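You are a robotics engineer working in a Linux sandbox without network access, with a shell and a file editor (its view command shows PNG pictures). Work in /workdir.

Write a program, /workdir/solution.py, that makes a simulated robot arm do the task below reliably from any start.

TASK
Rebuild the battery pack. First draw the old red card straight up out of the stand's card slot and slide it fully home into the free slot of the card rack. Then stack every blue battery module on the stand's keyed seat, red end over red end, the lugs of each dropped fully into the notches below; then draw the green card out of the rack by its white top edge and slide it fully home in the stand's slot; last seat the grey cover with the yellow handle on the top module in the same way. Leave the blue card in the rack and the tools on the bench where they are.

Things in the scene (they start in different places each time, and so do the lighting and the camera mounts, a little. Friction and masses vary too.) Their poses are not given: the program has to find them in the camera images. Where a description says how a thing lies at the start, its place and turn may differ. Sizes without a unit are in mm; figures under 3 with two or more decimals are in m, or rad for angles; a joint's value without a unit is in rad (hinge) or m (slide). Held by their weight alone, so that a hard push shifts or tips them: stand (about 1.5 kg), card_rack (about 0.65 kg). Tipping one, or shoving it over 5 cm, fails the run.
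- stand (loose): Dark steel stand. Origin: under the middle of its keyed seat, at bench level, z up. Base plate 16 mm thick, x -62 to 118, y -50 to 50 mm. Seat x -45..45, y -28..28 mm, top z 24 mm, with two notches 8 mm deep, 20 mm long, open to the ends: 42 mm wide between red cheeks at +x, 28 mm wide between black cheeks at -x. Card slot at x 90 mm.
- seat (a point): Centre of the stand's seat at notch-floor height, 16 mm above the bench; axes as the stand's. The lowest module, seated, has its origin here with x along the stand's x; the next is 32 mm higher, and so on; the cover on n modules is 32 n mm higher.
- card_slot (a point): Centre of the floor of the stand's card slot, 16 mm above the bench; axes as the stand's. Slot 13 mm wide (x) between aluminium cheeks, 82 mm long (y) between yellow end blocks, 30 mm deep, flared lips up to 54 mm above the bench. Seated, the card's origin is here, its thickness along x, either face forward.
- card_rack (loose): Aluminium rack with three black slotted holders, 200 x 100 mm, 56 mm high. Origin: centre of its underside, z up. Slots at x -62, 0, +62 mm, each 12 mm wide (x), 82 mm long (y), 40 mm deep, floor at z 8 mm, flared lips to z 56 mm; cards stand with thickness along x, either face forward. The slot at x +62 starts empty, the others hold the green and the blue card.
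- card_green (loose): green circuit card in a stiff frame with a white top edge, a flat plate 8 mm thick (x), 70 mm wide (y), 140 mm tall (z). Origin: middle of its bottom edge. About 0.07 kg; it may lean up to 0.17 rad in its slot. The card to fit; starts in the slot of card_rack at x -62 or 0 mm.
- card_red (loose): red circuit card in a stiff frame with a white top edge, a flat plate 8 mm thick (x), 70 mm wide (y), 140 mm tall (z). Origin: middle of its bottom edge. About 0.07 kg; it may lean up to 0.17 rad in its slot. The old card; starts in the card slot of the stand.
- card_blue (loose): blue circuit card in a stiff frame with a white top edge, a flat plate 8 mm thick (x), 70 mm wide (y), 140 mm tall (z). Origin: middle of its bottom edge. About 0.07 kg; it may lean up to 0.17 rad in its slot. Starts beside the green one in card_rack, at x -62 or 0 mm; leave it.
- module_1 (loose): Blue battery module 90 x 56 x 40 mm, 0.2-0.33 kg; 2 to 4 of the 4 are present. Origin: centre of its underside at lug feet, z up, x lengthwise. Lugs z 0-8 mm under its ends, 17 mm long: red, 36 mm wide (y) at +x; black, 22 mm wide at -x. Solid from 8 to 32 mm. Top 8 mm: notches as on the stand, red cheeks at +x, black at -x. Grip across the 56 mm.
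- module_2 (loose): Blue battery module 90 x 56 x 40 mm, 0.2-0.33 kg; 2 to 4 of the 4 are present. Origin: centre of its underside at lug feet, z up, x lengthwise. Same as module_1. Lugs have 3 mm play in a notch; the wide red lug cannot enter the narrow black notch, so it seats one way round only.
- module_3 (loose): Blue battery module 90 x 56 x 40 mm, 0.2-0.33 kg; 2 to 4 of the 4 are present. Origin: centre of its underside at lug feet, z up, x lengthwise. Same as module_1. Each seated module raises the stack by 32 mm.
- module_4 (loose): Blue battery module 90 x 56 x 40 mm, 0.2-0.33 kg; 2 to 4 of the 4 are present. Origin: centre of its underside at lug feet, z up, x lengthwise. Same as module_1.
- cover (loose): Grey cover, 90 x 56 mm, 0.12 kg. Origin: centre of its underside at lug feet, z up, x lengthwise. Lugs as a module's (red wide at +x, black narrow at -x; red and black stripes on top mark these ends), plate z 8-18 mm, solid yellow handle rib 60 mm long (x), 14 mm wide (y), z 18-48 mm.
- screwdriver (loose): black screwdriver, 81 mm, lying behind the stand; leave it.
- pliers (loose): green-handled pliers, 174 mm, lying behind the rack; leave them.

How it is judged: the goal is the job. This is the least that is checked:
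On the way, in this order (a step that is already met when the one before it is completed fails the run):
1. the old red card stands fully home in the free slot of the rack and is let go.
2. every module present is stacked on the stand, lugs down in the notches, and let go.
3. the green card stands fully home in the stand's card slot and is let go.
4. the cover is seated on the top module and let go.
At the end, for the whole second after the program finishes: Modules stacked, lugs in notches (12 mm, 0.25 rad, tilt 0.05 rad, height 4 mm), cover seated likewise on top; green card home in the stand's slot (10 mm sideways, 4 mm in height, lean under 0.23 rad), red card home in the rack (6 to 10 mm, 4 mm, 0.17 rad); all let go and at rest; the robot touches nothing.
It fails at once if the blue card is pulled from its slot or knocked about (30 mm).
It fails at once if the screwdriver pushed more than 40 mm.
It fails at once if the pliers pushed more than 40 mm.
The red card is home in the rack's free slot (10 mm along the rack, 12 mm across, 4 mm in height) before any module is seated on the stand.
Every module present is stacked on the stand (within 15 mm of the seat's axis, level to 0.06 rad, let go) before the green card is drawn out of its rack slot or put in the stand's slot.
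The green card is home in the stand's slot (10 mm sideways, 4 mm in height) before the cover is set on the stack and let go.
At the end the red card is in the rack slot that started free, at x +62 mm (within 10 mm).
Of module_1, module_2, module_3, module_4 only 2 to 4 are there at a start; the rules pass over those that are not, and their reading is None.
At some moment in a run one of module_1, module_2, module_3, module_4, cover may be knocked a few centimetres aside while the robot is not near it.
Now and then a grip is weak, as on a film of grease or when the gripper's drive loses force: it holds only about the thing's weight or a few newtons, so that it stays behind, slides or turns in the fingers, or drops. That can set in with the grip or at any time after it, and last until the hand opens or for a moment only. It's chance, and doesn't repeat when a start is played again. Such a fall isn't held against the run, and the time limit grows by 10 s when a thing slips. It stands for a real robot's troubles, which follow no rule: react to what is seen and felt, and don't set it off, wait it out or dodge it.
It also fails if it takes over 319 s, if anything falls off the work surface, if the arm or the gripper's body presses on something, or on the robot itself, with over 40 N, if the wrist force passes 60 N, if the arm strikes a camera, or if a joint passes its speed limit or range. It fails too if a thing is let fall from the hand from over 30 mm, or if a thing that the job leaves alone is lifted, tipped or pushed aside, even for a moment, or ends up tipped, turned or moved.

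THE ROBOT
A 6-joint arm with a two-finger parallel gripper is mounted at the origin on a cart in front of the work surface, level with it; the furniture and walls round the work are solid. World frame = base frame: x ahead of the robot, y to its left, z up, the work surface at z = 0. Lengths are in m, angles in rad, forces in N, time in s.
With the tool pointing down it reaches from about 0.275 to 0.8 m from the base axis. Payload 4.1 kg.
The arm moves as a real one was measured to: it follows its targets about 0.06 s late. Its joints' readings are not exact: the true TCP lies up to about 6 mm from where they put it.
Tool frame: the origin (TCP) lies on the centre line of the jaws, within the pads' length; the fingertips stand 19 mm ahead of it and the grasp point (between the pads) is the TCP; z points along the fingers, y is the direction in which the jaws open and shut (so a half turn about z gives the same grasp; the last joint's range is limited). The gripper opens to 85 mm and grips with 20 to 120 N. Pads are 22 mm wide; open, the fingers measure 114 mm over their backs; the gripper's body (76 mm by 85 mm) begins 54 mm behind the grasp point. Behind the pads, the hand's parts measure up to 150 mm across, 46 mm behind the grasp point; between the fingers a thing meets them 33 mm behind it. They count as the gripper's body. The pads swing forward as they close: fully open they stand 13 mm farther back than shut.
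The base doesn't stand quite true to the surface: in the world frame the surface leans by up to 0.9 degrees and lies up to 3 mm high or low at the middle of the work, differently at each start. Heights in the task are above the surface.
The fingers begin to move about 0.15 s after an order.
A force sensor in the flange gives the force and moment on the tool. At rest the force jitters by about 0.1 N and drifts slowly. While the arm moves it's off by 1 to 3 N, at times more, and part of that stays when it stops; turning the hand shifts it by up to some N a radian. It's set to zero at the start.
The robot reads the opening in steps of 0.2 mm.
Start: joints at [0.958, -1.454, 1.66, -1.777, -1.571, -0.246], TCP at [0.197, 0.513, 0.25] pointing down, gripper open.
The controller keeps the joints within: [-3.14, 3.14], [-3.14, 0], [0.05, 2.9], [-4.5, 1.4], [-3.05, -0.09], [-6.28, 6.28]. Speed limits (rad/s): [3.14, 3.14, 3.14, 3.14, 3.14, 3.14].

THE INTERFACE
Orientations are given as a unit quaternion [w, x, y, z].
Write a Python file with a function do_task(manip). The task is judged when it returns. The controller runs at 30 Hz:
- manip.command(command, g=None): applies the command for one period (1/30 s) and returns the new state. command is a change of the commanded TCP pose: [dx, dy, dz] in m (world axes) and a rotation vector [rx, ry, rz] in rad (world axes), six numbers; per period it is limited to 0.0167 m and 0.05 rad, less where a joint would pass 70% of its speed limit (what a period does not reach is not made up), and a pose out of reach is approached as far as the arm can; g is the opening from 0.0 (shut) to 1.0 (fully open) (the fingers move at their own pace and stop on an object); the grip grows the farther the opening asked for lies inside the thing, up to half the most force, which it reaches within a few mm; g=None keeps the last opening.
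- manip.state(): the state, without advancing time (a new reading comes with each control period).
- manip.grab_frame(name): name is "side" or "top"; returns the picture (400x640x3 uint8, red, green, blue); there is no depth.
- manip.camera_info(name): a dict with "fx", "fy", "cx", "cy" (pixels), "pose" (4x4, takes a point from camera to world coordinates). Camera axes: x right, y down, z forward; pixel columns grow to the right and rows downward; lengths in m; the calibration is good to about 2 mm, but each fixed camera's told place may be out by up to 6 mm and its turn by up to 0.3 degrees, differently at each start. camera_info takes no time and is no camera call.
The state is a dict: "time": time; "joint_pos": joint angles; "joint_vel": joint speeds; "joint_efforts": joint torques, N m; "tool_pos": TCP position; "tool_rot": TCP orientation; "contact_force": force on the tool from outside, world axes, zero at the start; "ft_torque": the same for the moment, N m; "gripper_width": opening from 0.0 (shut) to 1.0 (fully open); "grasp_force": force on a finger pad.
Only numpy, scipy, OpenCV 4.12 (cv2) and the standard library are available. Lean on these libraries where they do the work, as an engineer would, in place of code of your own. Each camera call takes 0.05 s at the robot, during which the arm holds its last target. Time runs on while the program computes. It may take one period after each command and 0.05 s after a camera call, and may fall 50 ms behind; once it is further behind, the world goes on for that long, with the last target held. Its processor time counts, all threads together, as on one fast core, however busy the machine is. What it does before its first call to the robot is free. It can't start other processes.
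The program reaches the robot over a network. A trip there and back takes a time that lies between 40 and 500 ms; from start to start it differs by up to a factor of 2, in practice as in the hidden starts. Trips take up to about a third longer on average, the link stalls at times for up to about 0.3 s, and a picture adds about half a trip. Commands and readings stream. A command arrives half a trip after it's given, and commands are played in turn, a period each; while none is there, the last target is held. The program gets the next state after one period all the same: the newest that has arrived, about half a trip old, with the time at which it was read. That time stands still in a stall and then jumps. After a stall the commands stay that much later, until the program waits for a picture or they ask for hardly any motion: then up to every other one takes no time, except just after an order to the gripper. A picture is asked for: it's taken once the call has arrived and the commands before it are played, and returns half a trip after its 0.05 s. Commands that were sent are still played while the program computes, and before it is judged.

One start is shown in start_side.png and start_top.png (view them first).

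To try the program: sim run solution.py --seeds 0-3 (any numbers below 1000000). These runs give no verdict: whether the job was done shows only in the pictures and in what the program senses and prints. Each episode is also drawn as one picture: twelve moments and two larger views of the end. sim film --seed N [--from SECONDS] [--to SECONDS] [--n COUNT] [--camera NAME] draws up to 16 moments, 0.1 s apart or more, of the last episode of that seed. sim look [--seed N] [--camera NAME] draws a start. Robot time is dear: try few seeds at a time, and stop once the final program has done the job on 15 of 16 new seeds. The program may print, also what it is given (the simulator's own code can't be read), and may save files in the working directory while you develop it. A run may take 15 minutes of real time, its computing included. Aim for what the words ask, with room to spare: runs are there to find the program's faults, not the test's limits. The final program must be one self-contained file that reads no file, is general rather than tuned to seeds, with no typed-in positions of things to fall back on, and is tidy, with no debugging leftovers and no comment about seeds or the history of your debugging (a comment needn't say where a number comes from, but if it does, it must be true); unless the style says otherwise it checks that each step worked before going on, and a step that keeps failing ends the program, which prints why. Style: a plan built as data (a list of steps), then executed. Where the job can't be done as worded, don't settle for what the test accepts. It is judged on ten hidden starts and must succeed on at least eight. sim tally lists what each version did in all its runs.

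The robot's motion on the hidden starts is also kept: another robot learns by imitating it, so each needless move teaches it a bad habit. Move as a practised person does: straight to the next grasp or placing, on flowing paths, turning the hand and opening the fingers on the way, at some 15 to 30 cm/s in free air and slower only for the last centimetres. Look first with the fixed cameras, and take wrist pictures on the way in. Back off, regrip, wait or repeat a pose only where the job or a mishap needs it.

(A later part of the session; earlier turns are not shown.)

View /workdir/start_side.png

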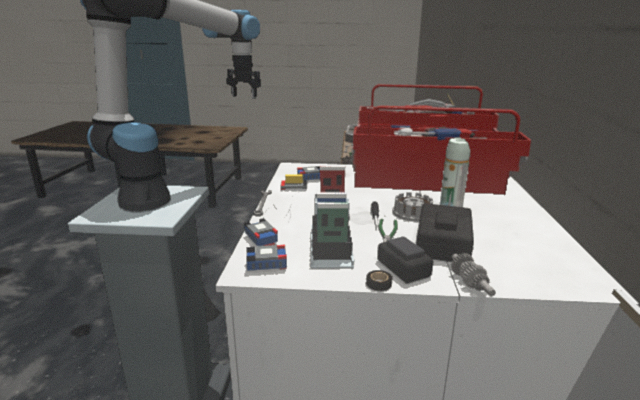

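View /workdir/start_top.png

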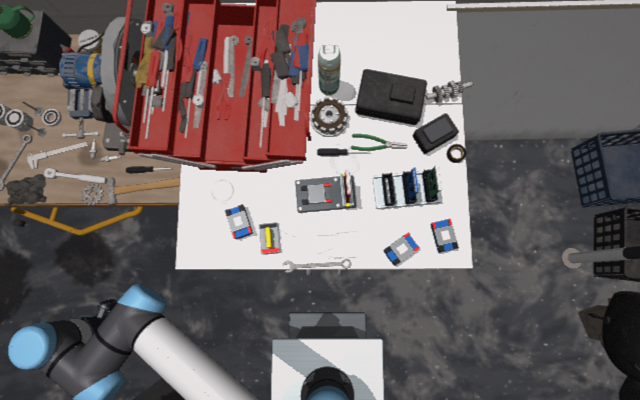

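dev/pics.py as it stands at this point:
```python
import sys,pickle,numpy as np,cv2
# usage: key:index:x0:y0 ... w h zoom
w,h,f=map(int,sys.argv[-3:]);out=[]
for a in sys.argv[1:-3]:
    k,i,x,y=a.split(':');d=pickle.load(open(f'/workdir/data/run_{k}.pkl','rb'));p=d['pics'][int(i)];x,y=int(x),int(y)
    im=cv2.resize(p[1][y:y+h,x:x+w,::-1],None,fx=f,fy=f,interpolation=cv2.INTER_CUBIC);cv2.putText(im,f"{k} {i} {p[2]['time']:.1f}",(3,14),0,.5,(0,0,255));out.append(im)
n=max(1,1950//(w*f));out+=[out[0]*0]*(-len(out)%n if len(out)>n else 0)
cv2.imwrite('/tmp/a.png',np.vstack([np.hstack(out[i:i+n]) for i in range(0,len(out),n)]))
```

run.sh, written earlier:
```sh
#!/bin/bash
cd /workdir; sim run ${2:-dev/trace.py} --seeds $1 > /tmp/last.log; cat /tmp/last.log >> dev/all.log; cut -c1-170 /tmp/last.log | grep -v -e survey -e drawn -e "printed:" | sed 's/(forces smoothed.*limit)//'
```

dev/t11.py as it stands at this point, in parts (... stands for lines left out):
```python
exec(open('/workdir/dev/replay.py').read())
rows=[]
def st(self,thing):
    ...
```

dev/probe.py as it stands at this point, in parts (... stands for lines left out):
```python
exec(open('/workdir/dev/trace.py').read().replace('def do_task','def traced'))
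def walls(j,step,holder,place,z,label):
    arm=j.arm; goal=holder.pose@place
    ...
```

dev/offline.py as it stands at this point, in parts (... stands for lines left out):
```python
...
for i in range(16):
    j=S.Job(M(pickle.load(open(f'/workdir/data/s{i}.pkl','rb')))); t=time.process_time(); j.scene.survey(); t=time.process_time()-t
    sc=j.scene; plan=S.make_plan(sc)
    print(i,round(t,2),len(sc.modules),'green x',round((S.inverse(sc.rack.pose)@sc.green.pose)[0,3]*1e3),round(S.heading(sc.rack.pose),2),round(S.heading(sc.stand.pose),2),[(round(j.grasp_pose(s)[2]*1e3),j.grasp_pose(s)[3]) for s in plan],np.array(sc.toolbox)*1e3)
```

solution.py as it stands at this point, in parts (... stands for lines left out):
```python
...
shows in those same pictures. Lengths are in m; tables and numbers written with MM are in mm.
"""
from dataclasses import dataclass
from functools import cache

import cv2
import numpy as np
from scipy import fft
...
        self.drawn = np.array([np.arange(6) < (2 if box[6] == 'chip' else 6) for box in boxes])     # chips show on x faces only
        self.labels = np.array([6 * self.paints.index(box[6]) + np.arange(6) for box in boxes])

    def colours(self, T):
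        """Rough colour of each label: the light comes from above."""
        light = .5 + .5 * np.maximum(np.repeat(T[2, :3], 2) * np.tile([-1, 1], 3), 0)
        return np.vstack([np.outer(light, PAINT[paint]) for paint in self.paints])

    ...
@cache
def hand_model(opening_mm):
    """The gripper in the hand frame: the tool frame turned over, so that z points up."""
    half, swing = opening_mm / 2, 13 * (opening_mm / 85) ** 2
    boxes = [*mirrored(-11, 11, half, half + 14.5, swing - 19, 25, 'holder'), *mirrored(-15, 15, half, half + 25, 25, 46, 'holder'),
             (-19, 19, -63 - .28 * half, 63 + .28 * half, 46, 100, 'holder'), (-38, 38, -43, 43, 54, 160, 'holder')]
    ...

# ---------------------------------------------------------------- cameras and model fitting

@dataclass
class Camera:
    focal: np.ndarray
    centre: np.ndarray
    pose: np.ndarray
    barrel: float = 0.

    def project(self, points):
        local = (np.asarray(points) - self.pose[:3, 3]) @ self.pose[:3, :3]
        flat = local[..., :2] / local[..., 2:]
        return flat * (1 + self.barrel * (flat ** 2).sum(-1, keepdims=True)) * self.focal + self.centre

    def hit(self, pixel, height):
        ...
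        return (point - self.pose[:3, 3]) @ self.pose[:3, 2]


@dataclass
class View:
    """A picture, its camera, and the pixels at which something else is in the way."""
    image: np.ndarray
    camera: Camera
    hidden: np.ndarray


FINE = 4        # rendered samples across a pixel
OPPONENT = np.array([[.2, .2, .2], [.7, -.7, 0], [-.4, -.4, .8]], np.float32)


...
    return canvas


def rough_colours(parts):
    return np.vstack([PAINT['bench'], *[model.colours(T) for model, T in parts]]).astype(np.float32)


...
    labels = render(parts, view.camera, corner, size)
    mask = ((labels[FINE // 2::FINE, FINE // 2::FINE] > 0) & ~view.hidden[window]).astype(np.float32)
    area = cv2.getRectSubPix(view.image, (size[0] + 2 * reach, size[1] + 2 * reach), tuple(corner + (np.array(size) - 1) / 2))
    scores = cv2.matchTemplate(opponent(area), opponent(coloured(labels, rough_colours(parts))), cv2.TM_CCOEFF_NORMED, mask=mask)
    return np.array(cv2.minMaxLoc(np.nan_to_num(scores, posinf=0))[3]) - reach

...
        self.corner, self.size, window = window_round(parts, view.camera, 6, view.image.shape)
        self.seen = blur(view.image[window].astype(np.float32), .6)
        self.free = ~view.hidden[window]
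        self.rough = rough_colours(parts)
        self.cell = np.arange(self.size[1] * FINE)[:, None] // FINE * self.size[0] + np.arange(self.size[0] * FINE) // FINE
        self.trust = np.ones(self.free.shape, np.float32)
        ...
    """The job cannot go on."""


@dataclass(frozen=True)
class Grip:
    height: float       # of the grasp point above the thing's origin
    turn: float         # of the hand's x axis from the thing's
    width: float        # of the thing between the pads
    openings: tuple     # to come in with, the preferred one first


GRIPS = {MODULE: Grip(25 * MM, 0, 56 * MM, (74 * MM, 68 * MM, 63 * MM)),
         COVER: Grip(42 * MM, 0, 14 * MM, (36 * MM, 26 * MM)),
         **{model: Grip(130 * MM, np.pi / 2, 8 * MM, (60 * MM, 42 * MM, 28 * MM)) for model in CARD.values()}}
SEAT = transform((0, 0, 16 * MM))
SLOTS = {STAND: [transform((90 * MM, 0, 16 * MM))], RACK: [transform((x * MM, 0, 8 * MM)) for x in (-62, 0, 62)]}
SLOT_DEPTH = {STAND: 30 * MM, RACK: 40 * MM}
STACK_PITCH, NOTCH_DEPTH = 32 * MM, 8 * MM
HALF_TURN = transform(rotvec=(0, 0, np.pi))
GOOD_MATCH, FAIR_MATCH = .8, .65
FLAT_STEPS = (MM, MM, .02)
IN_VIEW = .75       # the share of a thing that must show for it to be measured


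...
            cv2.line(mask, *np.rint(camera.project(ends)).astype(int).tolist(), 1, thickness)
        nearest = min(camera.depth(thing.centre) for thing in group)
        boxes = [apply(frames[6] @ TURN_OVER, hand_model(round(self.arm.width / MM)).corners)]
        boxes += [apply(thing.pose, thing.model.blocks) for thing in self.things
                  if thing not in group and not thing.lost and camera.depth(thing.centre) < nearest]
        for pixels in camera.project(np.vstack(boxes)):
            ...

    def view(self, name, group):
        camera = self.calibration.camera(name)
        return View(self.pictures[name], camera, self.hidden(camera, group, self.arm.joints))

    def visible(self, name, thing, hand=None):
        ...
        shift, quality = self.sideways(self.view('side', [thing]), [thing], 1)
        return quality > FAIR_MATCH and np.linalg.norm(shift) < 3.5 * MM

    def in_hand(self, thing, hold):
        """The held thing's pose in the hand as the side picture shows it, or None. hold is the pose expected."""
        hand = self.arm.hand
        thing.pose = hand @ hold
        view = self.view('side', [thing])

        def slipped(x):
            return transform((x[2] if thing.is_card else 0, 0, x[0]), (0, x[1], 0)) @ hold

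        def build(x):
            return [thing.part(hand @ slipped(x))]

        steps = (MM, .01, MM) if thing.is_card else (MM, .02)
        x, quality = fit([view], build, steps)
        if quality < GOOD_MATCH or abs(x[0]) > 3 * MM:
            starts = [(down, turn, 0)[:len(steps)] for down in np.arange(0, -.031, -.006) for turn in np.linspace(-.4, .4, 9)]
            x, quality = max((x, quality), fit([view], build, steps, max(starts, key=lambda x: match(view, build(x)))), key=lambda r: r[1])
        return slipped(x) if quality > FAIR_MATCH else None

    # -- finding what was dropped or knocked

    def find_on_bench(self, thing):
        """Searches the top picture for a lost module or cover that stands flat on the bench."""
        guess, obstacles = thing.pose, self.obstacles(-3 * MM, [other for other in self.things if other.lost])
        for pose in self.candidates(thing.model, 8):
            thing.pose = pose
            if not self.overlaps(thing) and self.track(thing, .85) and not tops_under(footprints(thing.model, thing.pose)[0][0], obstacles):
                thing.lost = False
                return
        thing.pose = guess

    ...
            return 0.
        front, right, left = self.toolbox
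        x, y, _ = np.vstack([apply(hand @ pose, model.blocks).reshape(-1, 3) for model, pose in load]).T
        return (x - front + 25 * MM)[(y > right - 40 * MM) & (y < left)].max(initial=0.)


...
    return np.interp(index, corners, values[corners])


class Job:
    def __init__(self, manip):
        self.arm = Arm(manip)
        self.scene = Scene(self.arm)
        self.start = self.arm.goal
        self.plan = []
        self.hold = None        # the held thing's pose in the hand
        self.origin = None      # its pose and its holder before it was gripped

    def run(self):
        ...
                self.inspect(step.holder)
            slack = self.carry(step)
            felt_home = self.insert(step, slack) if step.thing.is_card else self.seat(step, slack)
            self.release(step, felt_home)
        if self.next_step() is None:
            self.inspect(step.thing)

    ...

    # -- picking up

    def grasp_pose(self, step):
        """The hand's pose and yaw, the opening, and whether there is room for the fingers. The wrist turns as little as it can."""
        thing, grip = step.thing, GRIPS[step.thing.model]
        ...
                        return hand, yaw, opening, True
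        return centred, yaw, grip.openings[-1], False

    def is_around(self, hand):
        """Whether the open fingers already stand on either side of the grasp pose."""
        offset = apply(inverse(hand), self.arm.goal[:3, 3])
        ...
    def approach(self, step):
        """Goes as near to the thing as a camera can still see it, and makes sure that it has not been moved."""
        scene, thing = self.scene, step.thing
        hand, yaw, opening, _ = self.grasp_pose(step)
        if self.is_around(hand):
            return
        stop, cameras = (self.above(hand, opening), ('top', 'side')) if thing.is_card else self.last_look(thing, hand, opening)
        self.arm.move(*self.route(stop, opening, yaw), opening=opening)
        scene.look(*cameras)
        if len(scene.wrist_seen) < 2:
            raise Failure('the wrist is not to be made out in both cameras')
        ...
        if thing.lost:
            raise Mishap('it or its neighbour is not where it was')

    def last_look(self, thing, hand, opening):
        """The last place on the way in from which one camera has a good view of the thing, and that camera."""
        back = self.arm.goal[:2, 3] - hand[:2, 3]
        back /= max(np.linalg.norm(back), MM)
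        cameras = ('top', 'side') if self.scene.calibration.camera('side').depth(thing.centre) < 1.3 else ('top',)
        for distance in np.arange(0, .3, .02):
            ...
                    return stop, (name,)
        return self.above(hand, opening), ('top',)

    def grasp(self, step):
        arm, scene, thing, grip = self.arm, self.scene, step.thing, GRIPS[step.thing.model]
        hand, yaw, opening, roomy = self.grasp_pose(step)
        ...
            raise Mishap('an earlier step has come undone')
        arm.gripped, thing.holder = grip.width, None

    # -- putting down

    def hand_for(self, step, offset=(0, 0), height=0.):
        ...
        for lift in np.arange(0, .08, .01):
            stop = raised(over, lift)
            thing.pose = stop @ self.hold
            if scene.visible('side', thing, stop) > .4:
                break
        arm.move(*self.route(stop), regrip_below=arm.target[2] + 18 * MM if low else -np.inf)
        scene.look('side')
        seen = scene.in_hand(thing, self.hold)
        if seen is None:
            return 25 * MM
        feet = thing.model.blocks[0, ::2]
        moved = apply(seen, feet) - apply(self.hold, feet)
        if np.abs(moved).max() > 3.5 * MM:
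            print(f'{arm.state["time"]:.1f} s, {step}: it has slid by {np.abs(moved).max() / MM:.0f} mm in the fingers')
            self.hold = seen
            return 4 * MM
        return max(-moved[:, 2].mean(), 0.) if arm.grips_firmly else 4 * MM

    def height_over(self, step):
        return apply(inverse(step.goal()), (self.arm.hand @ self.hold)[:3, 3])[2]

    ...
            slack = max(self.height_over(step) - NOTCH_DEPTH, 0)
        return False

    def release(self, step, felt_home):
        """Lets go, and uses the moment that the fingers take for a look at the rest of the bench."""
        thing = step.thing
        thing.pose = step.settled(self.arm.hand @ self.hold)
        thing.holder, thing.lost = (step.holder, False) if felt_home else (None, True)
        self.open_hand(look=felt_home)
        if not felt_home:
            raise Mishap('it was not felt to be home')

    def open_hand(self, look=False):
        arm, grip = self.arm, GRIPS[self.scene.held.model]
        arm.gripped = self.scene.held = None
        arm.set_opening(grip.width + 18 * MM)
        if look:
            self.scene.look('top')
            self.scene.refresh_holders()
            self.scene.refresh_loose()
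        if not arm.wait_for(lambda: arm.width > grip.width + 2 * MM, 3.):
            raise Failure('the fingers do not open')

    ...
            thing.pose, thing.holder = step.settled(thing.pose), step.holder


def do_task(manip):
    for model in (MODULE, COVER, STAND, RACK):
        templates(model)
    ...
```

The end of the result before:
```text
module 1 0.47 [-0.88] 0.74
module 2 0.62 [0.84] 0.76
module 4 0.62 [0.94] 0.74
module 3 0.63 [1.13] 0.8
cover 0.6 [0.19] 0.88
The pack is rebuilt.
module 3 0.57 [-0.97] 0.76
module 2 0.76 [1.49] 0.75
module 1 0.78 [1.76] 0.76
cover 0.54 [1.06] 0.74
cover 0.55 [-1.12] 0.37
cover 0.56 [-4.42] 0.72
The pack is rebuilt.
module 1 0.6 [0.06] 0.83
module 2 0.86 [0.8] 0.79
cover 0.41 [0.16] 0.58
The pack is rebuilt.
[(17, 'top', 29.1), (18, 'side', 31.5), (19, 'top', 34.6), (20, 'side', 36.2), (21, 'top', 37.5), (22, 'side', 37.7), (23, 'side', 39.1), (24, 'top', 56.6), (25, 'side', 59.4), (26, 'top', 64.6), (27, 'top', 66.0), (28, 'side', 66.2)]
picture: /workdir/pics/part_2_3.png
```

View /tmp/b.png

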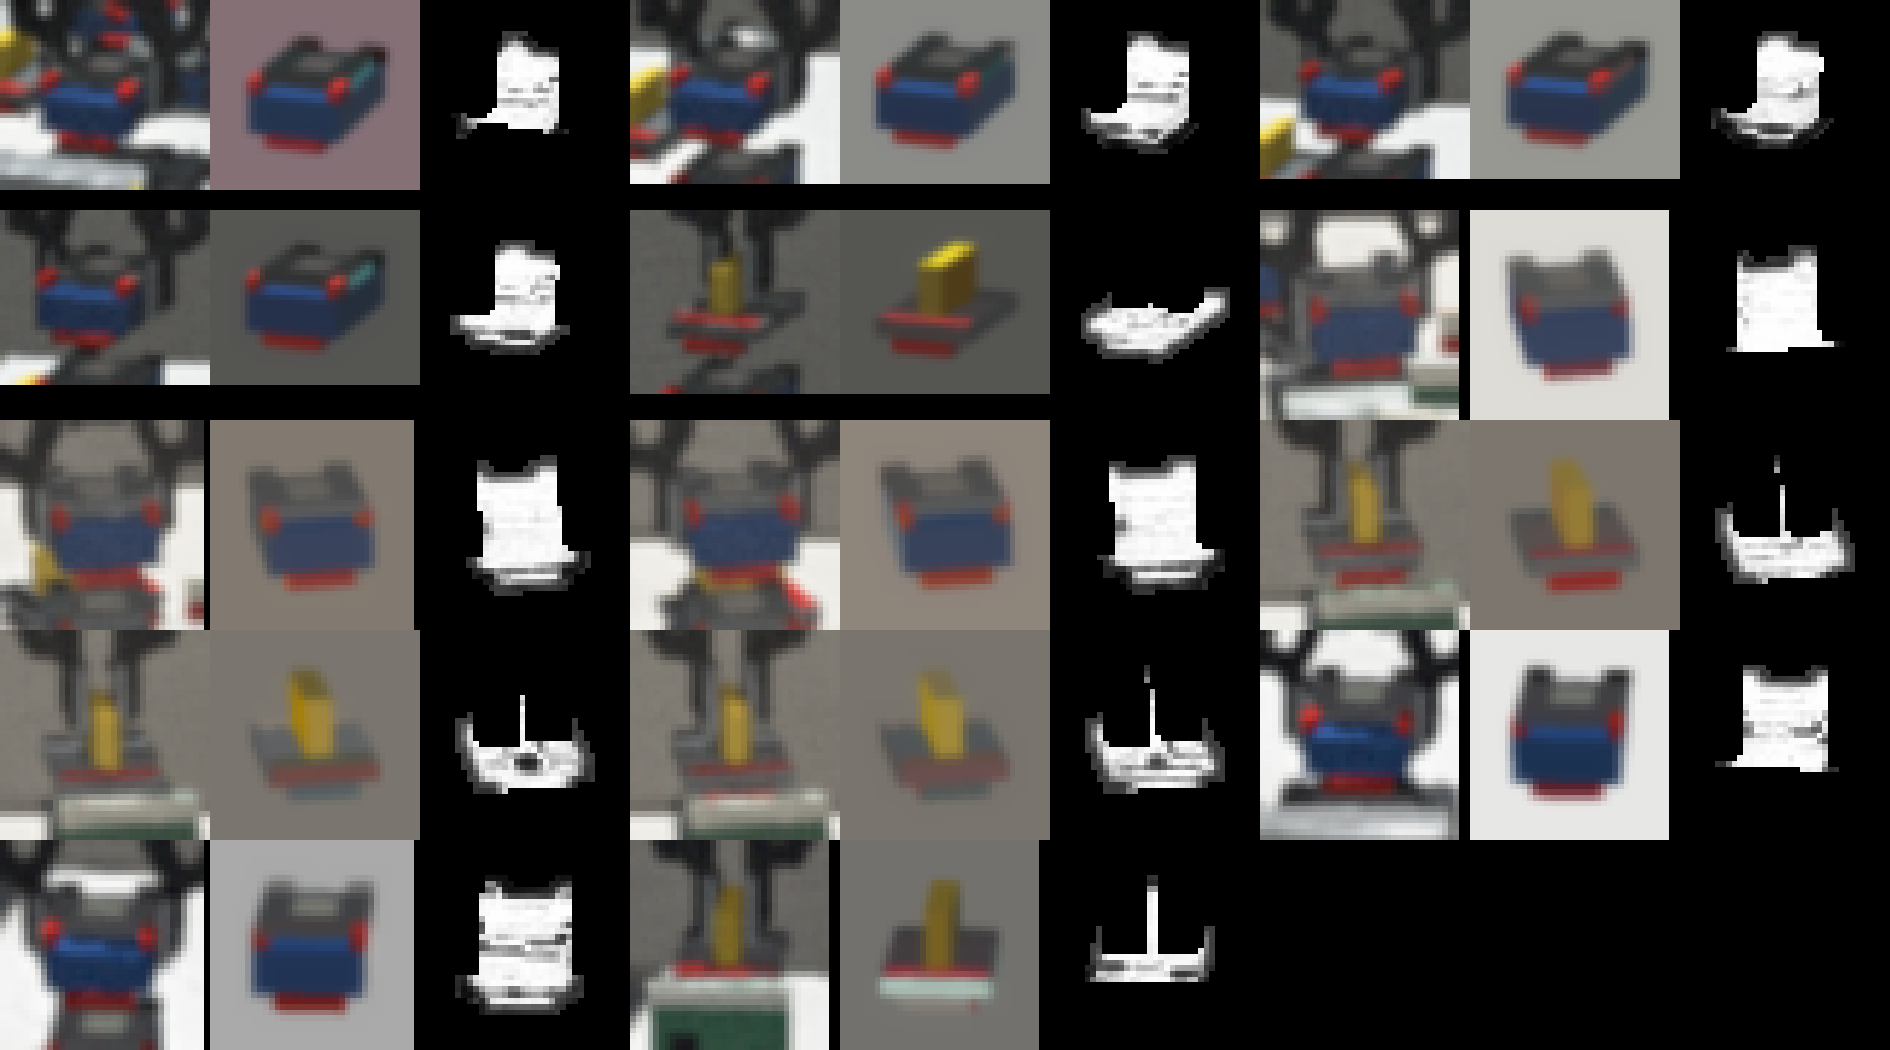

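```bash
cd /workdir; python3 - <<'E'
s=open('solution.py').read()
s=s.replace('''    def colours(self, T):
        """Rough colour of each label: the light comes from above."""
        light = .5 + .5 * np.maximum(''','''    def colours(self, T, overhead):
        """Rough colour of each label, with some light from all round and some from overhead."""
        light = .5 + .5 * overhead * np.maximum(''')
s=s.replace('''    """A picture, its camera, and the pixels at which something else is in the way."""''','''    """A picture, its camera, the pixels at which something else is in the way, and the share of overhead light."""''')
s=s.replace("    hidden: np.ndarray\n","    hidden: np.ndarray\n    overhead: float\n")
s=s.replace("def rough_colours(parts):","def rough_colours(parts, overhead=1.):").replace("model.colours(T) for","model.colours(T, overhead) for")
s=s.replace("opponent(coloured(labels, rough_colours(parts))), cv2.TM","opponent(coloured(labels, rough_colours(parts, view.overhead))), cv2.TM")
s=s.replace("self.rough = rough_colours(parts)","self.rough = rough_colours(parts, view.overhead)")
s=s.replace('''        return View(self.pictures[name], camera, self.hidden(camera, group, self.arm.joints))''','''        under_hand = np.linalg.norm(group[0].centre[:2] - self.arm.hand[:2, 3]) < 50 * MM
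        return View(self.pictures[name], camera, self.hidden(camera, group, self.arm.joints), .25 if under_hand else 1.)''')
s=s.replace("boxes += [apply(thing.pose, thing.model.blocks) for","boxes += [apply(thing.pose, thing.shape.blocks) for")
open('solution.py','w').write(s)
E
cat > dev/t17.py <<'E'
exec(open('/workdir/dev/replay.py').read())
f=S.Scene.in_hand
def ih(self,t,hold):
    hand=self.arm.hand;out=[]
    if getattr(t,'n',0): return hold
    t.n=1
    for dz,p in[(0,0),(8,0),(18,0),(0,.15),(0,-.15),(10,.2)]:
        exp=S.inverse(S.transform((0,0,-dz*1e-3),(0,p,0)))@hold
        t.pose=hand@hold;v=self.view('side',[t])
        b=lambda x:[t.part(hand@S.transform((0,0,x[0]),(0,x[1],0))@exp)]
        x0,q0=S.fit([v],lambda x:b((x[0],0)),[.001])
        st=[(d,a) for d in np.arange(0,-.031,-.003) for a in np.linspace(-.3,.3,7)]
        x,q=S.fit([v],b,[.001,.02],max(st,key=lambda x:S.match(v,b(x))-.15*abs(x[1])))
        out.append(f'{x0[0]*1e3:5.1f}/{q0:.2f} e{x[0]*1e3+dz:4.1f},{x[1]-p:5.2f}/{q:.2f}')
    print(f'{t.name:10}',round(self.visible('side',t),2),' | '.join(out));return hold
S.Scene.in_hand=ih
for k in['361148','336538','327111','325923']:
    try:S.do_task(Replay(k))
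    except (End,AssertionError):pass
E
export OMP_NUM_THREADS=1 OPENBLAS_NUM_THREADS=1; python3 dev/t17.py | grep -v " s, "; python3 dev/pics.py 325923:21:250:150 325923:23:230:130 200 170 4
```

View /tmp/a.png

```text
red card   0.5  -0.9/0.94 e-0.9,-0.01/0.95 |  -9.0/0.94 e-0.8,-0.01/0.95 | -11.2/0.47 e-0.9,-0.01/0.95 |  -0.7/0.38 e-0.9,-0.01/0.95 |  -1.0/0.52 e-0.9,-0.01/0.95 |   0.2/0.14 e-0.8,-0.01/0.95
module 1   0.39  -1.5/0.90 e-1.8,-0.03/0.90 |  -4.3/0.74 e-2.1,-0.02/0.90 |  -4.0/0.29 e-1.9,-0.03/0.90 |  -0.8/0.71 e-4.5,-0.10/0.91 |   2.8/0.75 e-4.5,-0.10/0.91 |  -4.4/0.23 e-7.1,-0.16/0.92
module 3   0.65   1.0/0.91 e-0.8, 0.05/0.92 |  -6.6/0.91 e-3.9, 0.12/0.93 |   0.0/0.09 e-1.0, 0.05/0.91 |   6.5/0.85 e-0.7, 0.05/0.91 |  -4.6/0.93 e-1.3, 0.06/0.91 |  -0.8/0.85 e-1.0, 0.05/0.91
module 2   0.66   0.4/0.91 e-1.8,-0.06/0.92 |  -6.8/0.89 e-1.7,-0.05/0.92 |  -0.7/0.00 e-1.7,-0.05/0.92 |  -5.2/0.94 e-5.6,-0.15/0.94 |   6.1/0.87 e-5.6,-0.15/0.94 |   2.1/-0.15 e-7.5,-0.18/0.93
green card 0.75   0.1/0.89 e 0.1, 0.01/0.88 |  -7.9/0.89 e 0.2, 0.01/0.88 |  -6.9/0.61 e 0.1, 0.01/0.88 |  -1.3/0.52 e 0.1, 0.00/0.88 |   0.2/0.48 e 0.1, 0.00/0.88 |  -9.8/0.46 e 0.1, 0.01/0.88
cover      0.5  -0.1/0.91 e 0.3, 0.02/0.91 |  -0.3/-0.07 e 0.4, 0.02/0.91 |  -1.2/0.57 e-0.0, 0.00/0.91 |   2.2/-0.02 e-0.5,-0.01/0.90 |   4.0/0.89 e 0.7, 0.03/0.91 |  -1.3/0.61 e 0.4, 0.02/0.91
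The pack is rebuilt.
red card   0.47   1.2/0.92 e 1.2, 0.01/0.94 |  -6.9/0.92 e 1.2, 0.01/0.94 |  -3.8/0.30 e 1.2, 0.01/0.93 |   0.7/0.34 e 1.2, 0.01/0.94 |  -0.2/0.33 e 1.2, 0.01/0.94 |  -0.5/0.17 e 1.2, 0.01/0.93
module 1   0.47  -0.8/0.81 e-0.3,-0.02/0.81 |  -5.6/0.81 e-0.4,-0.01/0.81 |  -5.7/0.13 e-0.5,-0.01/0.80 |   3.7/0.72 e-1.3, 0.05/0.83 |  -3.6/0.82 e-2.5, 0.09/0.82 |  -2.9/0.71 e-0.5,-0.01/0.80
Stopped: the fingers do not open.
red card   0.5   0.9/0.97 e 0.9,-0.00/0.97 |  -7.1/0.97 e 1.0,-0.00/0.97 | -12.5/0.68 e 1.0,-0.00/0.97 |   0.2/0.36 e 1.0,-0.00/0.97 |   0.5/0.49 e 1.0,-0.00/0.97 |  -0.5/0.20 e 1.0,-0.00/0.97
module 3   0.56  -0.9/0.91 e-0.5, 0.04/0.92 |  -0.2/0.64 e-0.7, 0.04/0.93 |  -2.2/0.35 e-1.6, 0.05/0.94 |   0.8/0.62 e-0.5, 0.03/0.92 |  -2.0/0.87 e-3.3, 0.10/0.94 |   5.3/0.68 e-0.9, 0.04/0.93
Stopped: the fingers do not open.
red card   0.48   0.4/0.93 e 0.4, 0.01/0.94 |  -7.7/0.93 e 0.4, 0.01/0.94 |  -7.4/0.45 e 0.4, 0.01/0.94 |  -0.0/0.35 e 0.4, 0.01/0.94 |  -0.6/0.52 e 0.4, 0.01/0.94 |   1.7/0.19 e 0.4, 0.01/0.94
module 1   0.6   0.1/0.91 e 0.3,-0.01/0.91 |  -2.8/0.79 e 0.8, 0.01/0.92 |  -2.2/0.34 e 0.3,-0.01/0.91 |   2.7/0.70 e 0.8, 0.01/0.92 |  -2.6/0.88 e 0.8, 0.01/0.92 |  -2.5/0.73 e 0.7, 0.00/0.92
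module 2   0.86   0.9/0.89 e-1.1, 0.05/0.92 |  -1.1/0.57 e-1.2, 0.05/0.92 |  -4.3/0.33 e-1.4, 0.05/0.92 |   5.3/0.77 e-1.2, 0.06/0.92 |  -4.6/0.91 e-1.2, 0.06/0.92 |   0.5/0.79 e-1.2, 0.05/0.92
green card 0.87   2.6/0.81 e 2.6,-0.00/0.81 |  -5.4/0.81 e 2.6,-0.00/0.81 |  -5.9/0.67 e 2.6,-0.00/0.81 |   2.2/0.36 e 2.6,-0.00/0.80 |   1.5/0.38 e 2.6,-0.00/0.80 |  -7.5/0.32 e 2.6,-0.00/0.81
cover      0.32   0.0/0.82 e-0.6, 0.07/0.84 |  -3.1/0.54 e-0.1, 0.05/0.85 |  -2.6/0.44 e-1.1, 0.08/0.84 |   1.6/0.69 e-0.0, 0.05/0.85 |  -1.2/0.72 e-0.0, 0.05/0.85 |  -1.8/0.72 e-1.9, 0.09/0.84
The pack is rebuilt.
```

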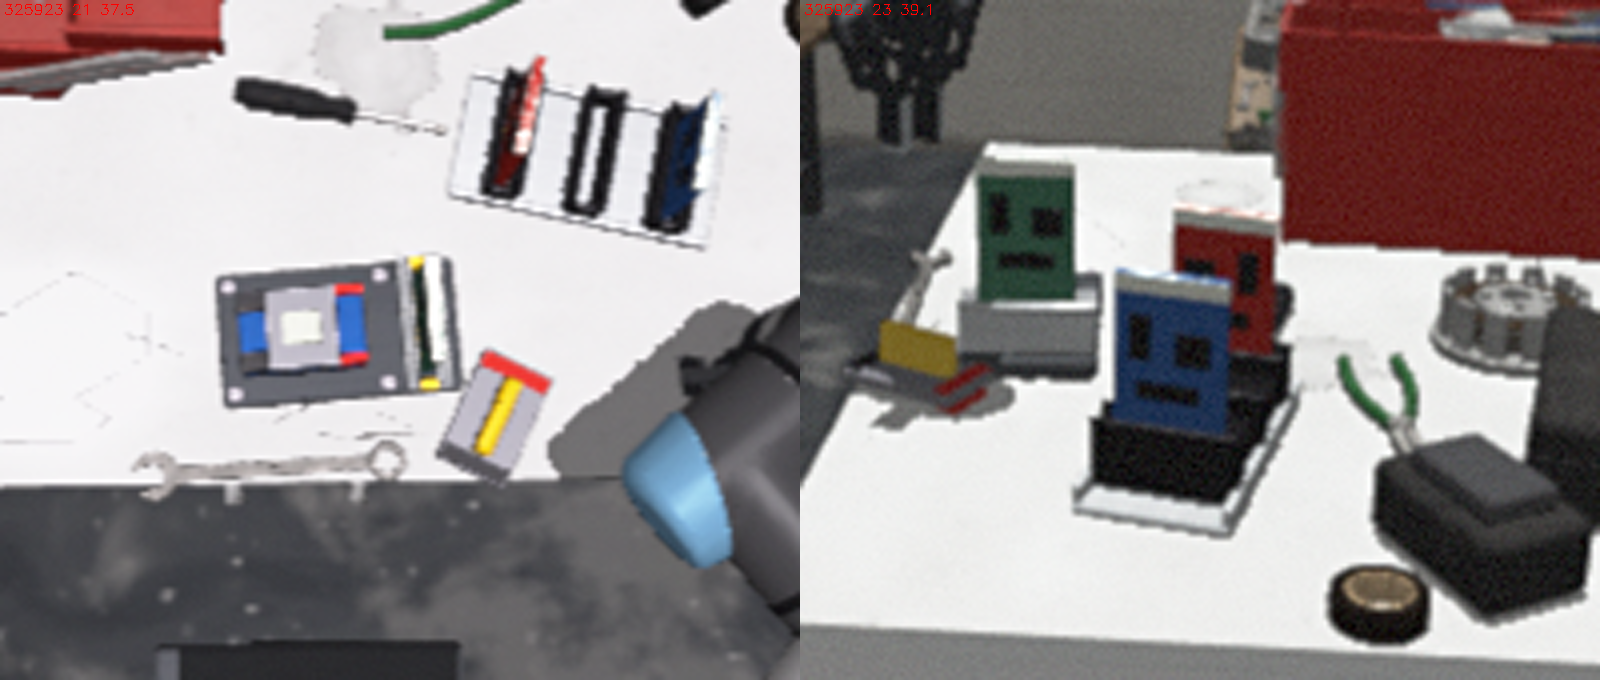

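```bash
cd /workdir; python3 - <<'E'
s=open('solution.py').read()
def rep(a,b):
    global s
    assert s.count(a)==1,(s.count(a),a)
    s=s.replace(a,b)
def between(a,b,new):
    global s
    i=s.index(a);j=s.index(b,i);s=s[:i]+new+s[j:]
rep("13 * (opening_mm / 85) ** 2","13 * (opening_mm / 85) ** 2.6")
rep("    half, swing = opening_mm / 2, 13 * (opening_mm / 85) ** 2.6","    half, swing = opening_mm / 2, 13 * (max(opening_mm, 0) / 85) ** 2.6")
between("@dataclass(frozen=True)\nclass Grip","SEAT = ",'''@dataclass(frozen=True)
class Grip:
    """A way to hold a thing, in mm. Each list has the preferred value first."""
    turn: float         # of the hand's x axis from the thing's
    width: float        # of the thing between the pads
    heights: tuple      # of the grasp point above the thing's origin
    shifts: tuple       # of the grasp point along the hand's x axis
    openings: tuple     # to come in with


# The second grips are for when something stands close beside: a module is then held by the block
# between its notches, the cover by the ends of its handle.
GRIPS = {MODULE: [Grip(0, 56, (25, 33), (0, 10, -10, 20, -20, 28, -28), (74, 68, 63)), Grip(np.pi / 2, 50, (49.5,), (0,), (66, 58))],
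         COVER: [Grip(0, 14, (42, 50), (0, 10, -10, 18, -18), (36, 26)), Grip(np.pi / 2, 60, (42,), (0,), (76, 68))],
         **{model: [Grip(np.pi / 2, 8, (130,), (0, 10, -10), (60, 42, 28))] for model in CARD.values()}}
''')
between("    def in_hand(self","    # -- finding what",'''    def in_hand(self, thing, hold):
        """The held thing's pose in the hand as the side picture shows it, or None. hold is the pose expected.

        A module or the cover is seen end on, where a turn is hard to tell from a drop, so a turn needs good evidence.
        """
        hand = self.arm.hand
        thing.pose = hand @ hold
        view = self.view('side', [thing])

        def slipped(x):
            down, turn, along = np.r_[x, 0, 0][:3]
            return transform((along, 0, down), (0, turn, 0)) @ hold

        def best_fit(starts):
            def build(x):
                return [thing.part(hand @ slipped(x))]

            start = max(starts, key=lambda x: match(view, build(x)))
            return fit([view], build, (MM, .015, MM)[:len(start)], start)

        rest, downs = (0, 0) if thing.is_card else (), np.arange(6, -31, -3) * MM
        x, quality = best_fit([(down, *rest) for down in downs])
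        if quality < .75 or abs(x[0]) > 3 * MM:
            turned = best_fit([(down, turn, *rest[1:]) for down in downs for turn in np.linspace(-.4, .4, 9)])
            if turned[1] > quality + .05:
                x, quality = turned
        return slipped(x) if quality > FAIR_MATCH else None

''')
between("    def grasp_pose(self","    def is_around",'''    def grasp_poses(self, step):
        """The ways to grasp the step's thing, the preferred first. The wrist turns as little as it can."""
        thing, goal = step.thing, step.goal()
        turn = wrap(heading(goal) - heading(thing.pose))
        if thing.is_card:
            turn = wrap(2 * turn) / 2
        for grip in GRIPS[thing.model]:
            yaws = [yaw for yaw in heading(thing.pose) + grip.turn + np.pi * np.arange(-3, 4)
                    if wrist_allows(thing.centre, yaw) and wrist_allows(goal[:3, 3], yaw + turn)]
            yaw = min(yaws, key=lambda yaw: abs(yaw - self.arm.yaw))
            for height, shift, opening in product(grip.heights, grip.shifts, grip.openings):
                hand = thing.pose @ slide((0, 0, yaw - heading(thing.pose))) @ transform((shift * MM, 0, height * MM))
                yield Grasp(hand, yaw, opening * MM, grip.width * MM)

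    def choose_grasp(self, step):
        """The first grasp with room for the hand; failing that, the one that has the least in its way."""
        obstacles, cramped = self.scene.obstacles(3 * MM, [step.thing]), []
        for grasp in self.grasp_poses(step):
            load = [(hand_model(round(grasp.opening / MM)), np.eye(4))]
            grasp.blocked = max(clear_height(obstacles, load, grasp.hand) + 2 * MM - grasp.hand[2, 3], 0)
            overreach = max(self.scene.setback(load, grasp.hand) - TOOLBOX_MARGIN + 10 * MM, 0)
            if not grasp.blocked and not overreach:
                return grasp
            cramped.append((grasp.blocked + 3 * overreach, grasp))
        return min(cramped, key=lambda entry: entry[0])[1]

''')
rep("from functools import cache\n","from functools import cache\nfrom itertools import product\n")
rep("(x - front + 25 * MM)","(x - front + TOOLBOX_MARGIN)")
rep("IN_VIEW = .75 ","TOOLBOX_MARGIN = 25 * MM\nIN_VIEW = .75 ")
rep("class Job:\n",'''@dataclass
class Grasp:
    hand: np.ndarray
    yaw: float              # the hand's, unwrapped
    opening: float
    width: float
    blocked: float = 0.     # the height above the grasp at which the hand may meet something on its way down


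class Job:
''')
rep("        self.hold = None        # the held thing's pose in the hand\n","        self.width = None       # of the held thing, between the pads\n        self.hold = None        # its pose in the hand\n")
rep('''        hand, yaw, opening, _ = self.grasp_pose(step)
        if self.is_around(hand):
            return
        stop, cameras = (self.above(hand, opening), ('top', 'side')) if thing.is_card else self.last_look(thing, hand, opening)
        self.arm.move(*self.route(stop, opening, yaw), opening=opening)
''','''        grasp = self.choose_grasp(step)
        if self.is_around(grasp.hand):
            return
        stop, cameras = (self.above(grasp.hand, grasp.opening), ('top', 'side')) if thing.is_card else self.last_look(thing, grasp)
        self.arm.move(*self.route(stop, grasp.opening, grasp.yaw), opening=grasp.opening)
''')
rep("    def last_look(self, thing, hand, opening):","    def last_look(self, thing, grasp):")
rep("        back = self.arm.goal[:2, 3] - hand[:2, 3]\n","        hand, opening = grasp.hand, grasp.opening\n        back = self.arm.goal[:2, 3] - hand[:2, 3]\n")
between("    def grasp(self, step):","    # -- putting down",'''    def reach_round(self, grasp):
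        """Brings the open fingers to either side of the thing, by feel where there may not be room."""
        arm, hand, legs = self.arm, grasp.hand, []
        if not self.is_around(hand):
            over = hand @ transform((0, 0, self.above(hand, grasp.opening)[2, 3] - hand[2, 3]))
            far = np.linalg.norm(arm.goal[:2, 3] - over[:2, 3]) > 20 * MM or abs(grasp.yaw - arm.yaw) > .3
            legs = self.route(over, grasp.opening, grasp.yaw) if far else [(over, RISE)]
        arm.set_opening(grasp.opening)
        arm.move(*legs, (raised(hand, grasp.blocked), DESCEND))
        if grasp.blocked and arm.feel_down(grasp.blocked) and arm.hand[2, 3] > hand[2, 3] + 3 * MM:
            raise Mishap('there is no room for the fingers')

    def grasp(self, step):
        """Grips the thing, and uses the moment that the fingers take for a look at the stand and the rack."""
        arm, scene, thing = self.arm, self.scene, step.thing
        grasp = self.choose_grasp(step)
        self.reach_round(grasp)
        arm.set_opening(grasp.width - 8 * MM)
        scene.held, self.width, self.origin = thing, grasp.width, (thing.pose, thing.holder)
        scene.look('top')
        seen = inverse(arm.hand) @ thing.pose
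        self.hold = transform((seen[0, 3], 0, seen[2, 3]), (0, 0, np.round(heading(seen) / (np.pi / 2)) * np.pi / 2))
        scene.refresh_holders()
        arm.wait_for(lambda: arm.state['grasp_force'] > 2 * FIRM_GRIP or arm.width < grasp.width - 5 * MM, 1.)
        if abs(arm.width - grasp.width) > 3.5 * MM:
            raise Mishap(f'the fingers closed to {arm.width / MM:.0f} mm')
        if not arm.grips_firmly:
            raise WeakGrip('the grip is weak')
        if self.next_step() is not step:
            raise Mishap('an earlier step has come undone')
        arm.gripped, thing.holder = grasp.width, None

''')
rep("            if scene.visible('side', thing, stop) > .4:","            if scene.visible('side', thing, stop) > .42:")
between("        seen = scene.in_hand(thing, self.hold)","    def height_over",'''        seen = scene.in_hand(thing, self.hold)
        if seen is None:
            return 25 * MM
        feet = thing.model.blocks[0, ::2]
        moved = apply(seen, feet) - apply(self.hold, feet)
        if moved[:, 2].mean() < -3 * MM or np.abs(moved).max() > 4.5 * MM:
            print(f'{arm.state["time"]:.1f} s, {step}: it has slid by {np.abs(moved).max() / MM:.0f} mm in the fingers')
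            self.hold = seen
            return (5 if thing.is_card else 14) * MM
        return max(-moved[:, 2].mean(), 0.) if arm.grips_firmly else 4 * MM

''')
rep("            self.release(step, felt_home)\n","            self.release(step, felt_home and (step.thing.is_card or slack < 10 * MM))\n")
rep('''    def release(self, step, felt_home):
        """Lets go, and uses the moment that the fingers take for a look at the rest of the bench."""''','''    def release(self, step, sure):
        """Lets go, and uses the moment that the fingers take for a look at the rest of the bench."""''')
rep('''(step.holder, False) if felt_home else (None, True)
        self.open_hand(look=felt_home)
        if not felt_home:
            raise Mishap('it was not felt to be home')''','''(step.holder, False) if sure else (None, True)
        self.open_hand(look=sure)
        if not sure:
            raise Mishap('it may not be home, and needs a look')''')
rep("        arm, grip = self.arm, GRIPS[self.scene.held.model]\n","        arm = self.arm\n")
rep("arm.set_opening(grip.width + 18 * MM)","arm.set_opening(self.width + 18 * MM)")
rep("arm.width > grip.width + 2 * MM","arm.width > self.width + 2 * MM")
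open('solution.py','w').write(s)
E
sed -i 's/(round(j.grasp_pose(s)\[2\]\*1e3),j.grasp_pose(s)\[3\])/(round(j.choose_grasp(s).opening*1e3),round(j.choose_grasp(s).width*1e3),round(j.choose_grasp(s).blocked*1e3))/' dev/offline.py
export OMP_NUM_THREADS=1 OPENBLAS_NUM_THREADS=1; python3 dev/offline.py | cut -d[ -f2
cat > dev/alt.py <<'E'
exec(open('/workdir/dev/trace.py').read().replace('def do_task','def traced'))
def setup(rec):
    for m in(S.MODULE,S.COVER): S.GRIPS[m]=S.GRIPS[m][1:]
def do_task(m): traced(m,setup)
E
dev/run.sh 9 dev/alt.py; dev/run.sh 2,4,5
```

```text
(60, 8, 0), (74, 56, 0), (74, 56, 0), (74, 56, 0), (74, 56, 0), (42, 8, 0), (36, 14, 0)] 
(60, 8, 0), (74, 56, 0), (74, 56, 0), (74, 56, 0), (42, 8, 0), (36, 14, 0)] 
(60, 8, 0), (74, 56, 0), (74, 56, 0), (74, 56, 0), (42, 8, 0), (36, 14, 0)] 
(60, 8, 0), (74, 56, 0), (74, 56, 0), (42, 8, 0), (36, 14, 0)] 
(60, 8, 0), (74, 56, 0), (74, 56, 0), (74, 56, 0), (42, 8, 0), (36, 14, 0)] 
(60, 8, 0), (74, 56, 0), (74, 56, 0), (42, 8, 0), (36, 14, 0)] 
(60, 8, 0), (74, 56, 0), (74, 56, 0), (74, 56, 0), (74, 56, 0), (42, 8, 0), (36, 14, 0)] 
(60, 8, 0), (74, 56, 0), (74, 56, 0), (74, 56, 0), (74, 56, 0), (42, 8, 0), (36, 14, 0)] 
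(60, 8, 0), (74, 56, 0), (74, 56, 0), (74, 56, 0), (42, 8, 0), (36, 14, 0)] 
(60, 8, 0), (74, 56, 0), (74, 56, 0), (42, 8, 0), (36, 14, 0)] 
(60, 8, 0), (74, 56, 0), (74, 56, 0), (74, 56, 0), (42, 8, 0), (36, 14, 0)] 
(60, 8, 0), (74, 56, 0), (74, 56, 0), (74, 56, 0), (42, 8, 0), (36, 14, 0)] 
(60, 8, 0), (74, 56, 0), (74, 56, 0), (74, 56, 0), (42, 8, 0), (36, 14, 0)] 
(60, 8, 0), (74, 56, 0), (74, 56, 0), (42, 8, 0), (36, 14, 0)] 
(60, 8, 0), (74, 56, 0), (74, 56, 0), (42, 8, 0), (36, 14, 0)] 
(60, 8, 0), (74, 56, 0), (74, 56, 0), (74, 56, 0), (42, 8, 0), (36, 14, 0)] 
seed 9: ran (45.36 s, 1.04 s of it while the program computed)
  peaks : {'wrist_N': 21.78, 'joint_speed': 0.61}
      5.6 grasp red card w 7.0 hold [  -0.1    0.  -130. ] turn 3.06
      7.3    in hand [-0.6 -2.2  0.4] 0.94
     10.4 release red card True at [-0.1 -0.2 -0.3 -0. ] peakF 8.3
     12.8    side check module 1 True [-0.5  0.1] 0.84
     14.1 grasp module 1 w 47.9 hold [ -0.6   0.  -49.7] turn -1.79
     16.3    in hand [-0.1] 0.85
     18.1 release module 1 True at [-0.   0.1 -0.2  0. ] peakF 10.7
            seen module 1 True vs put [-0.   0.2  7.3] vs stand [-0.1  0.4  7.3]
     21.6 grasp module 2 w 47.7 hold [  0.7   0.  -49.6] turn -0.14
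     23.6    in hand [0.5] 0.88
     25.3 release module 2 True at [ 0.   0.3  0.5 -0. ] peakF 14.5
            seen module 2 True vs put [0.  0.  0.6] vs stand [0.  0.5 4.2]
     29.5 grasp green card w 7.0 hold [   0.    0. -130.] turn -3.06
     31.9    in hand [  0.4 -15.4  -0.6] 0.84
     34.7 release green card True at [ 0.3  0.4 -0.3  0. ] peakF 16.1
     36.5    side check cover True [ 0.6 -0.2] 0.85
     37.7 grasp cover w 58.4 hold [  0.   0. -42.] turn 0.33
     39.7    in hand [-0.2] 0.8
     42.0 release cover True at [-0.   0.3 -0.5  0. ] peakF 19.8
            seen cover True vs put [ 0.3 -0.3 -6. ] vs stand [ 0.4  0.2 -3.1]
    The pack is rebuilt.
    KEY 332477
1 run
seed 2: ran (52.63 s, 1.43 s of it while the program computed)
  peaks : {'wrist_N': 23.57, 'joint_speed': 0.5}
      5.7 grasp red card w 7.0 hold [  -0.    0. -130.] turn -3.09
      7.3    in hand [-0.5 -3.5  0.3] 0.93
     10.1 release red card True at [-0.1 -0.3  0.6  0.1] peakF 12.1
     12.1    side check module 1 True [ 0.7 -0.7] 0.86
     13.4 grasp module 1 w 55.0 hold [ -0.2   0.  -24.9] turn 0.55
     15.1    in hand [0.8] 0.88
     16.8 release module 1 True at [ 0.1  0.1 -0.1 -0. ] peakF 9.9
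            seen module 1 True vs put [ 0.2 -0.   4.3] vs stand [0.3 0.1 4.2]
     20.7 grasp module 2 w 55.0 hold [  0.3   0.  -25. ] turn -0.01
     22.5    in hand [0.3] 0.9
     24.1 release module 2 True at [0.1 0.3 0.4 0. ] peakF 13.4
            seen module 2 True vs put [-0.1 -0.1  2.1] vs stand [0.2 0.3 4.2]
     28.3 grasp module 3 w 55.0 hold [  0.1   0.  -25. ] turn -1.41
     30.5    in hand [0.3] 0.91
     32.3 release module 3 True at [0.1 0.2 0.4 0. ] peakF 11.1
            seen module 3 True vs put [-0.   0.  -4.7] vs stand [ 0.1  0.4 -2.6]
     36.3 grasp green card w 7.0 hold [  -0.1    0.  -130. ] turn 3.09
     38.7    in hand [  1.4 -11.3   0.5] 0.76
     41.3 release green card True at [ 0.1  0.4 -0.7  0. ] peakF 12.7
     45.0 grasp cover w 13.1 hold [  0.1   0.  -42. ] turn -2.37
     47.6    in hand [0.] 0.86
     49.3 release cover True at [ 0.1  0.2  0.2 -0. ] peakF 11.0
            seen cover True vs put [ 0.3 -1.4 -6.5] vs stand [ 0.5 -0.9 -8.1]
    The pack is rebuilt.
    KEY 327247
seed 4: ran (55.02 s, 1.18 s of it while the program computed)
  peaks : {'wrist_N': 23.3, 'joint_speed': 0.54}
      5.6 grasp red card w 7.0 hold [  -0.    0. -130.] turn -3.02
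      7.1    in hand [1.2 6.7 0.4] 0.94
      9.8 release red card True at [-0.  -0.4 -0.9  0. ] peakF 11.1
     13.7 grasp module 1 w 55.0 hold [ -0.2   0.  -25.1] turn -0.51
     15.0    in hand [2.4] 0.89
     16.9 release module 1 True at [-0.  -0.  -0.4 -0. ] peakF 15.5
     19.1    side check module 2 True [-0.5 -0.5] 0.88
            seen module 1 True vs put [-0.2  0.3  4.3] vs stand [-0.2  0.2  4.2]
     20.4 grasp module 2 w 55.0 hold [  0.2   0.  -24.9] turn -0.64
     22.1    in hand [1.7] 0.9
     23.7 release module 2 True at [-0.1  0.1  0.1  0. ] peakF 14.8
     26.5    side check module 3 True [ 0.1 -0.7] 0.89
            seen module 2 True vs put [-0.2  0.4 -0.4] vs stand [-0.4  0.6  1.8]
     27.8 grasp module 3 w 55.0 hold [  0.   0. -25.] turn -0.16
    28.1 s, module 3 to the stand: the grip weakened
     29.3    side check module 3 True [ 2.7 -0.5] 0.88
     30.5 grasp module 3 w 55.0 hold [  0.   0. -25.] turn -0.16
     32.9    in hand [1.4] 0.92
     34.8 release module 3 True at [-0.1  0.2  0.2 -0.1] peakF 14.4
            seen module 3 True vs put [-0.6  0.3 -6.8] vs stand [-1.   0.8 -6.1]
     39.1 grasp green card w 7.0 hold [   0.    0. -130.] turn 3.02
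     41.5    in hand [ 0.8  9.1 -0.5] 0.78
     44.0 release green card True at [-0.1  0.5  0.6  0. ] peakF 16.5
     48.0 grasp cover w 13.0 hold [  0.2   0.  -42. ] turn -1.57
     50.1    in hand [2.3] 0.9
     51.9 release cover True at [-0.2  0.1 -1.4  0.1] peakF 15.6
            seen cover True vs put [-0.7 -0.4 -1.6] vs stand [-1.5  0.3 -6.6]
    The pack is rebuilt.
    KEY 358498
seed 5: ran (81.26 s, 3.57 s of it while the program computed)
  peaks : {'wrist_N': 25.27, 'joint_speed': 0.54}
      5.8 grasp red card w 7.0 hold [  -0.    0. -130.] turn 3.03
      7.5    in hand [1.  0.4 0.7] 0.88
     10.4 release red card True at [-0.1 -0.3 -0.7 -0.1] peakF 9.2
     12.5    side check module 2 True [-0.1 -1.4] 0.87
     13.8 grasp module 2 w 55.0 hold [  0.1   0.  -24.9] turn -0.31
     15.6    in hand [-6.7 -9.5] 0.87
    15.6 s, module 2 to the stand: it has slid by 6 mm in the fingers
     18.5 release module 2 False at [0.2 0.1 0.8 0. ] peakF 14.9
    18.8 s, module 2 to the stand: it may not be home, and needs a look
     20.2    find_on_bench module 2 LOST None [  487.    -22.4    16.  -1746.2     0.      0. ]
     20.2    find_on_top module 2  None [ 463.8  -93.2   48.9 1318.1 -113.8  148.6]
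     21.6    side check module 2 False [-4.4  0.9] 0.34
    21.6 s, module 2 to the stand: it or its neighbour is not where it was
     22.8    find_on_bench module 2 LOST None [ 463.7  -93.1   48.9 1318.1 -113.8  148.6]
     22.8    find_on_top module 2  None [  487.4   -19.9    24.4 -1752.6    65.3   -24. ]
     25.7 grasp module 2 w 54.8 hold [ -0.1   0.  -25. ] turn 0.0
     26.6    in hand [ -8.9 -72.5] 0.88
    26.6 s, module 2 to the stand: it has slid by 12 mm in the fingers
     29.5 release module 2 False at [0.2 0.1 0.  0. ] peakF 11.0
    29.8 s, module 2 to the stand: it may not be home, and needs a look
     31.3    find_on_bench module 2 LOST None [  486.8   -22.4    16.  -1746.2     0.      0. ]
     31.3    find_on_top module 2  None [  488.6   -20.5    18.9 -1741.     91.4   -51.7]
     34.2 grasp module 2 w 55.2 hold [ -0.1   0.  -25.1] turn -0.01
     35.1    in hand [0.4] 0.8
     36.1    SEARCH [4. 0.] stopped at 7.2
     37.0    SEARCH [-4.  0.] stopped at 6.9
     37.9    SEARCH [0. 4.] stopped at 7.8
     38.9    SEARCH [ 0. -4.] stopped at 6.7
     40.7 release module 2 False at [ 0.   0.1  6.8 -0. ] peakF 16.7
    41.0 s, module 2 to the stand: it may not be home, and needs a look
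     42.5    find_on_bench module 2 LOST None [  486.9   -22.1    16.  -1746.2     0.      0. ]
     42.5    find_on_top module 2  None [  488.2   -20.9    19.4 -1734.1    71.1   -36.4]
            seen module 2 True vs put [-1.8  1.2  4.9] vs stand [-1.8  1.4  4.8]
     46.4 grasp module 1 w 55.0 hold [ -0.   0. -25.] turn -1.56
    46.8 s, module 1 to the stand: the grip weakened
     48.1 grasp module 1 w 55.0 hold [  0.   0. -25.] turn -1.56
     50.0    in hand [  -1.8 -161.8] 0.89
    50.0 s, module 1 to the stand: it has slid by 5 mm in the fingers
     52.6    SEARCH [4. 0.] stopped at 4.9
     53.8 release module 1 False at [ 4.  -0.   3.2  0. ] peakF 18.3
    54.3 s, module 1 to the stand: it may not be home, and needs a look
     56.1    find_on_bench module 1 LOST None [  485.6   -28.6    48.  -1742.2     0.      0. ]
     56.1    find_on_top module 1  None [  488.6   -26.5    49.6 -1752.4    11.8   -67.1]
     59.0 grasp module 1 w 55.8 hold [  0.    0.  -25.1] turn 0.01
     60.0    in hand [1.] 0.87
     61.3 release module 1 True at [ 0.1  0.1  3.8 -0.1] peakF 7.0
     61.6    find_on_bench cover  None [  489.3   100.9     0.  -1593.6     0.      0. ]
            seen module 1 True vs put [ 0.1  0.2 -5.7] vs stand [-0.9  0.9 -4.3]
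     65.3 grasp green card w 7.0 hold [   0.1    0.  -129.9] turn -3.03
     67.4    in hand [  1.3 -15.2   0.4] 0.79
     70.1 release green card True at [0.2 0.6 0.8 0. ] peakF 14.1
     74.2 grasp cover w 13.1 hold [  0.    0.  -41.9] turn -0.16
     75.8    in hand [1.8] 0.85
     77.8 release cover True at [ 0.1  0.2 -0.6 -0. ] peakF 14.4
            seen cover True vs put [  0.   -0.1 -10.2] vs stand [ -0.3   0.5 -12.4]
    The pack is rebuilt.
    KEY 321559
    WEAK at [46.7 46.7 46.8]
3 run
```

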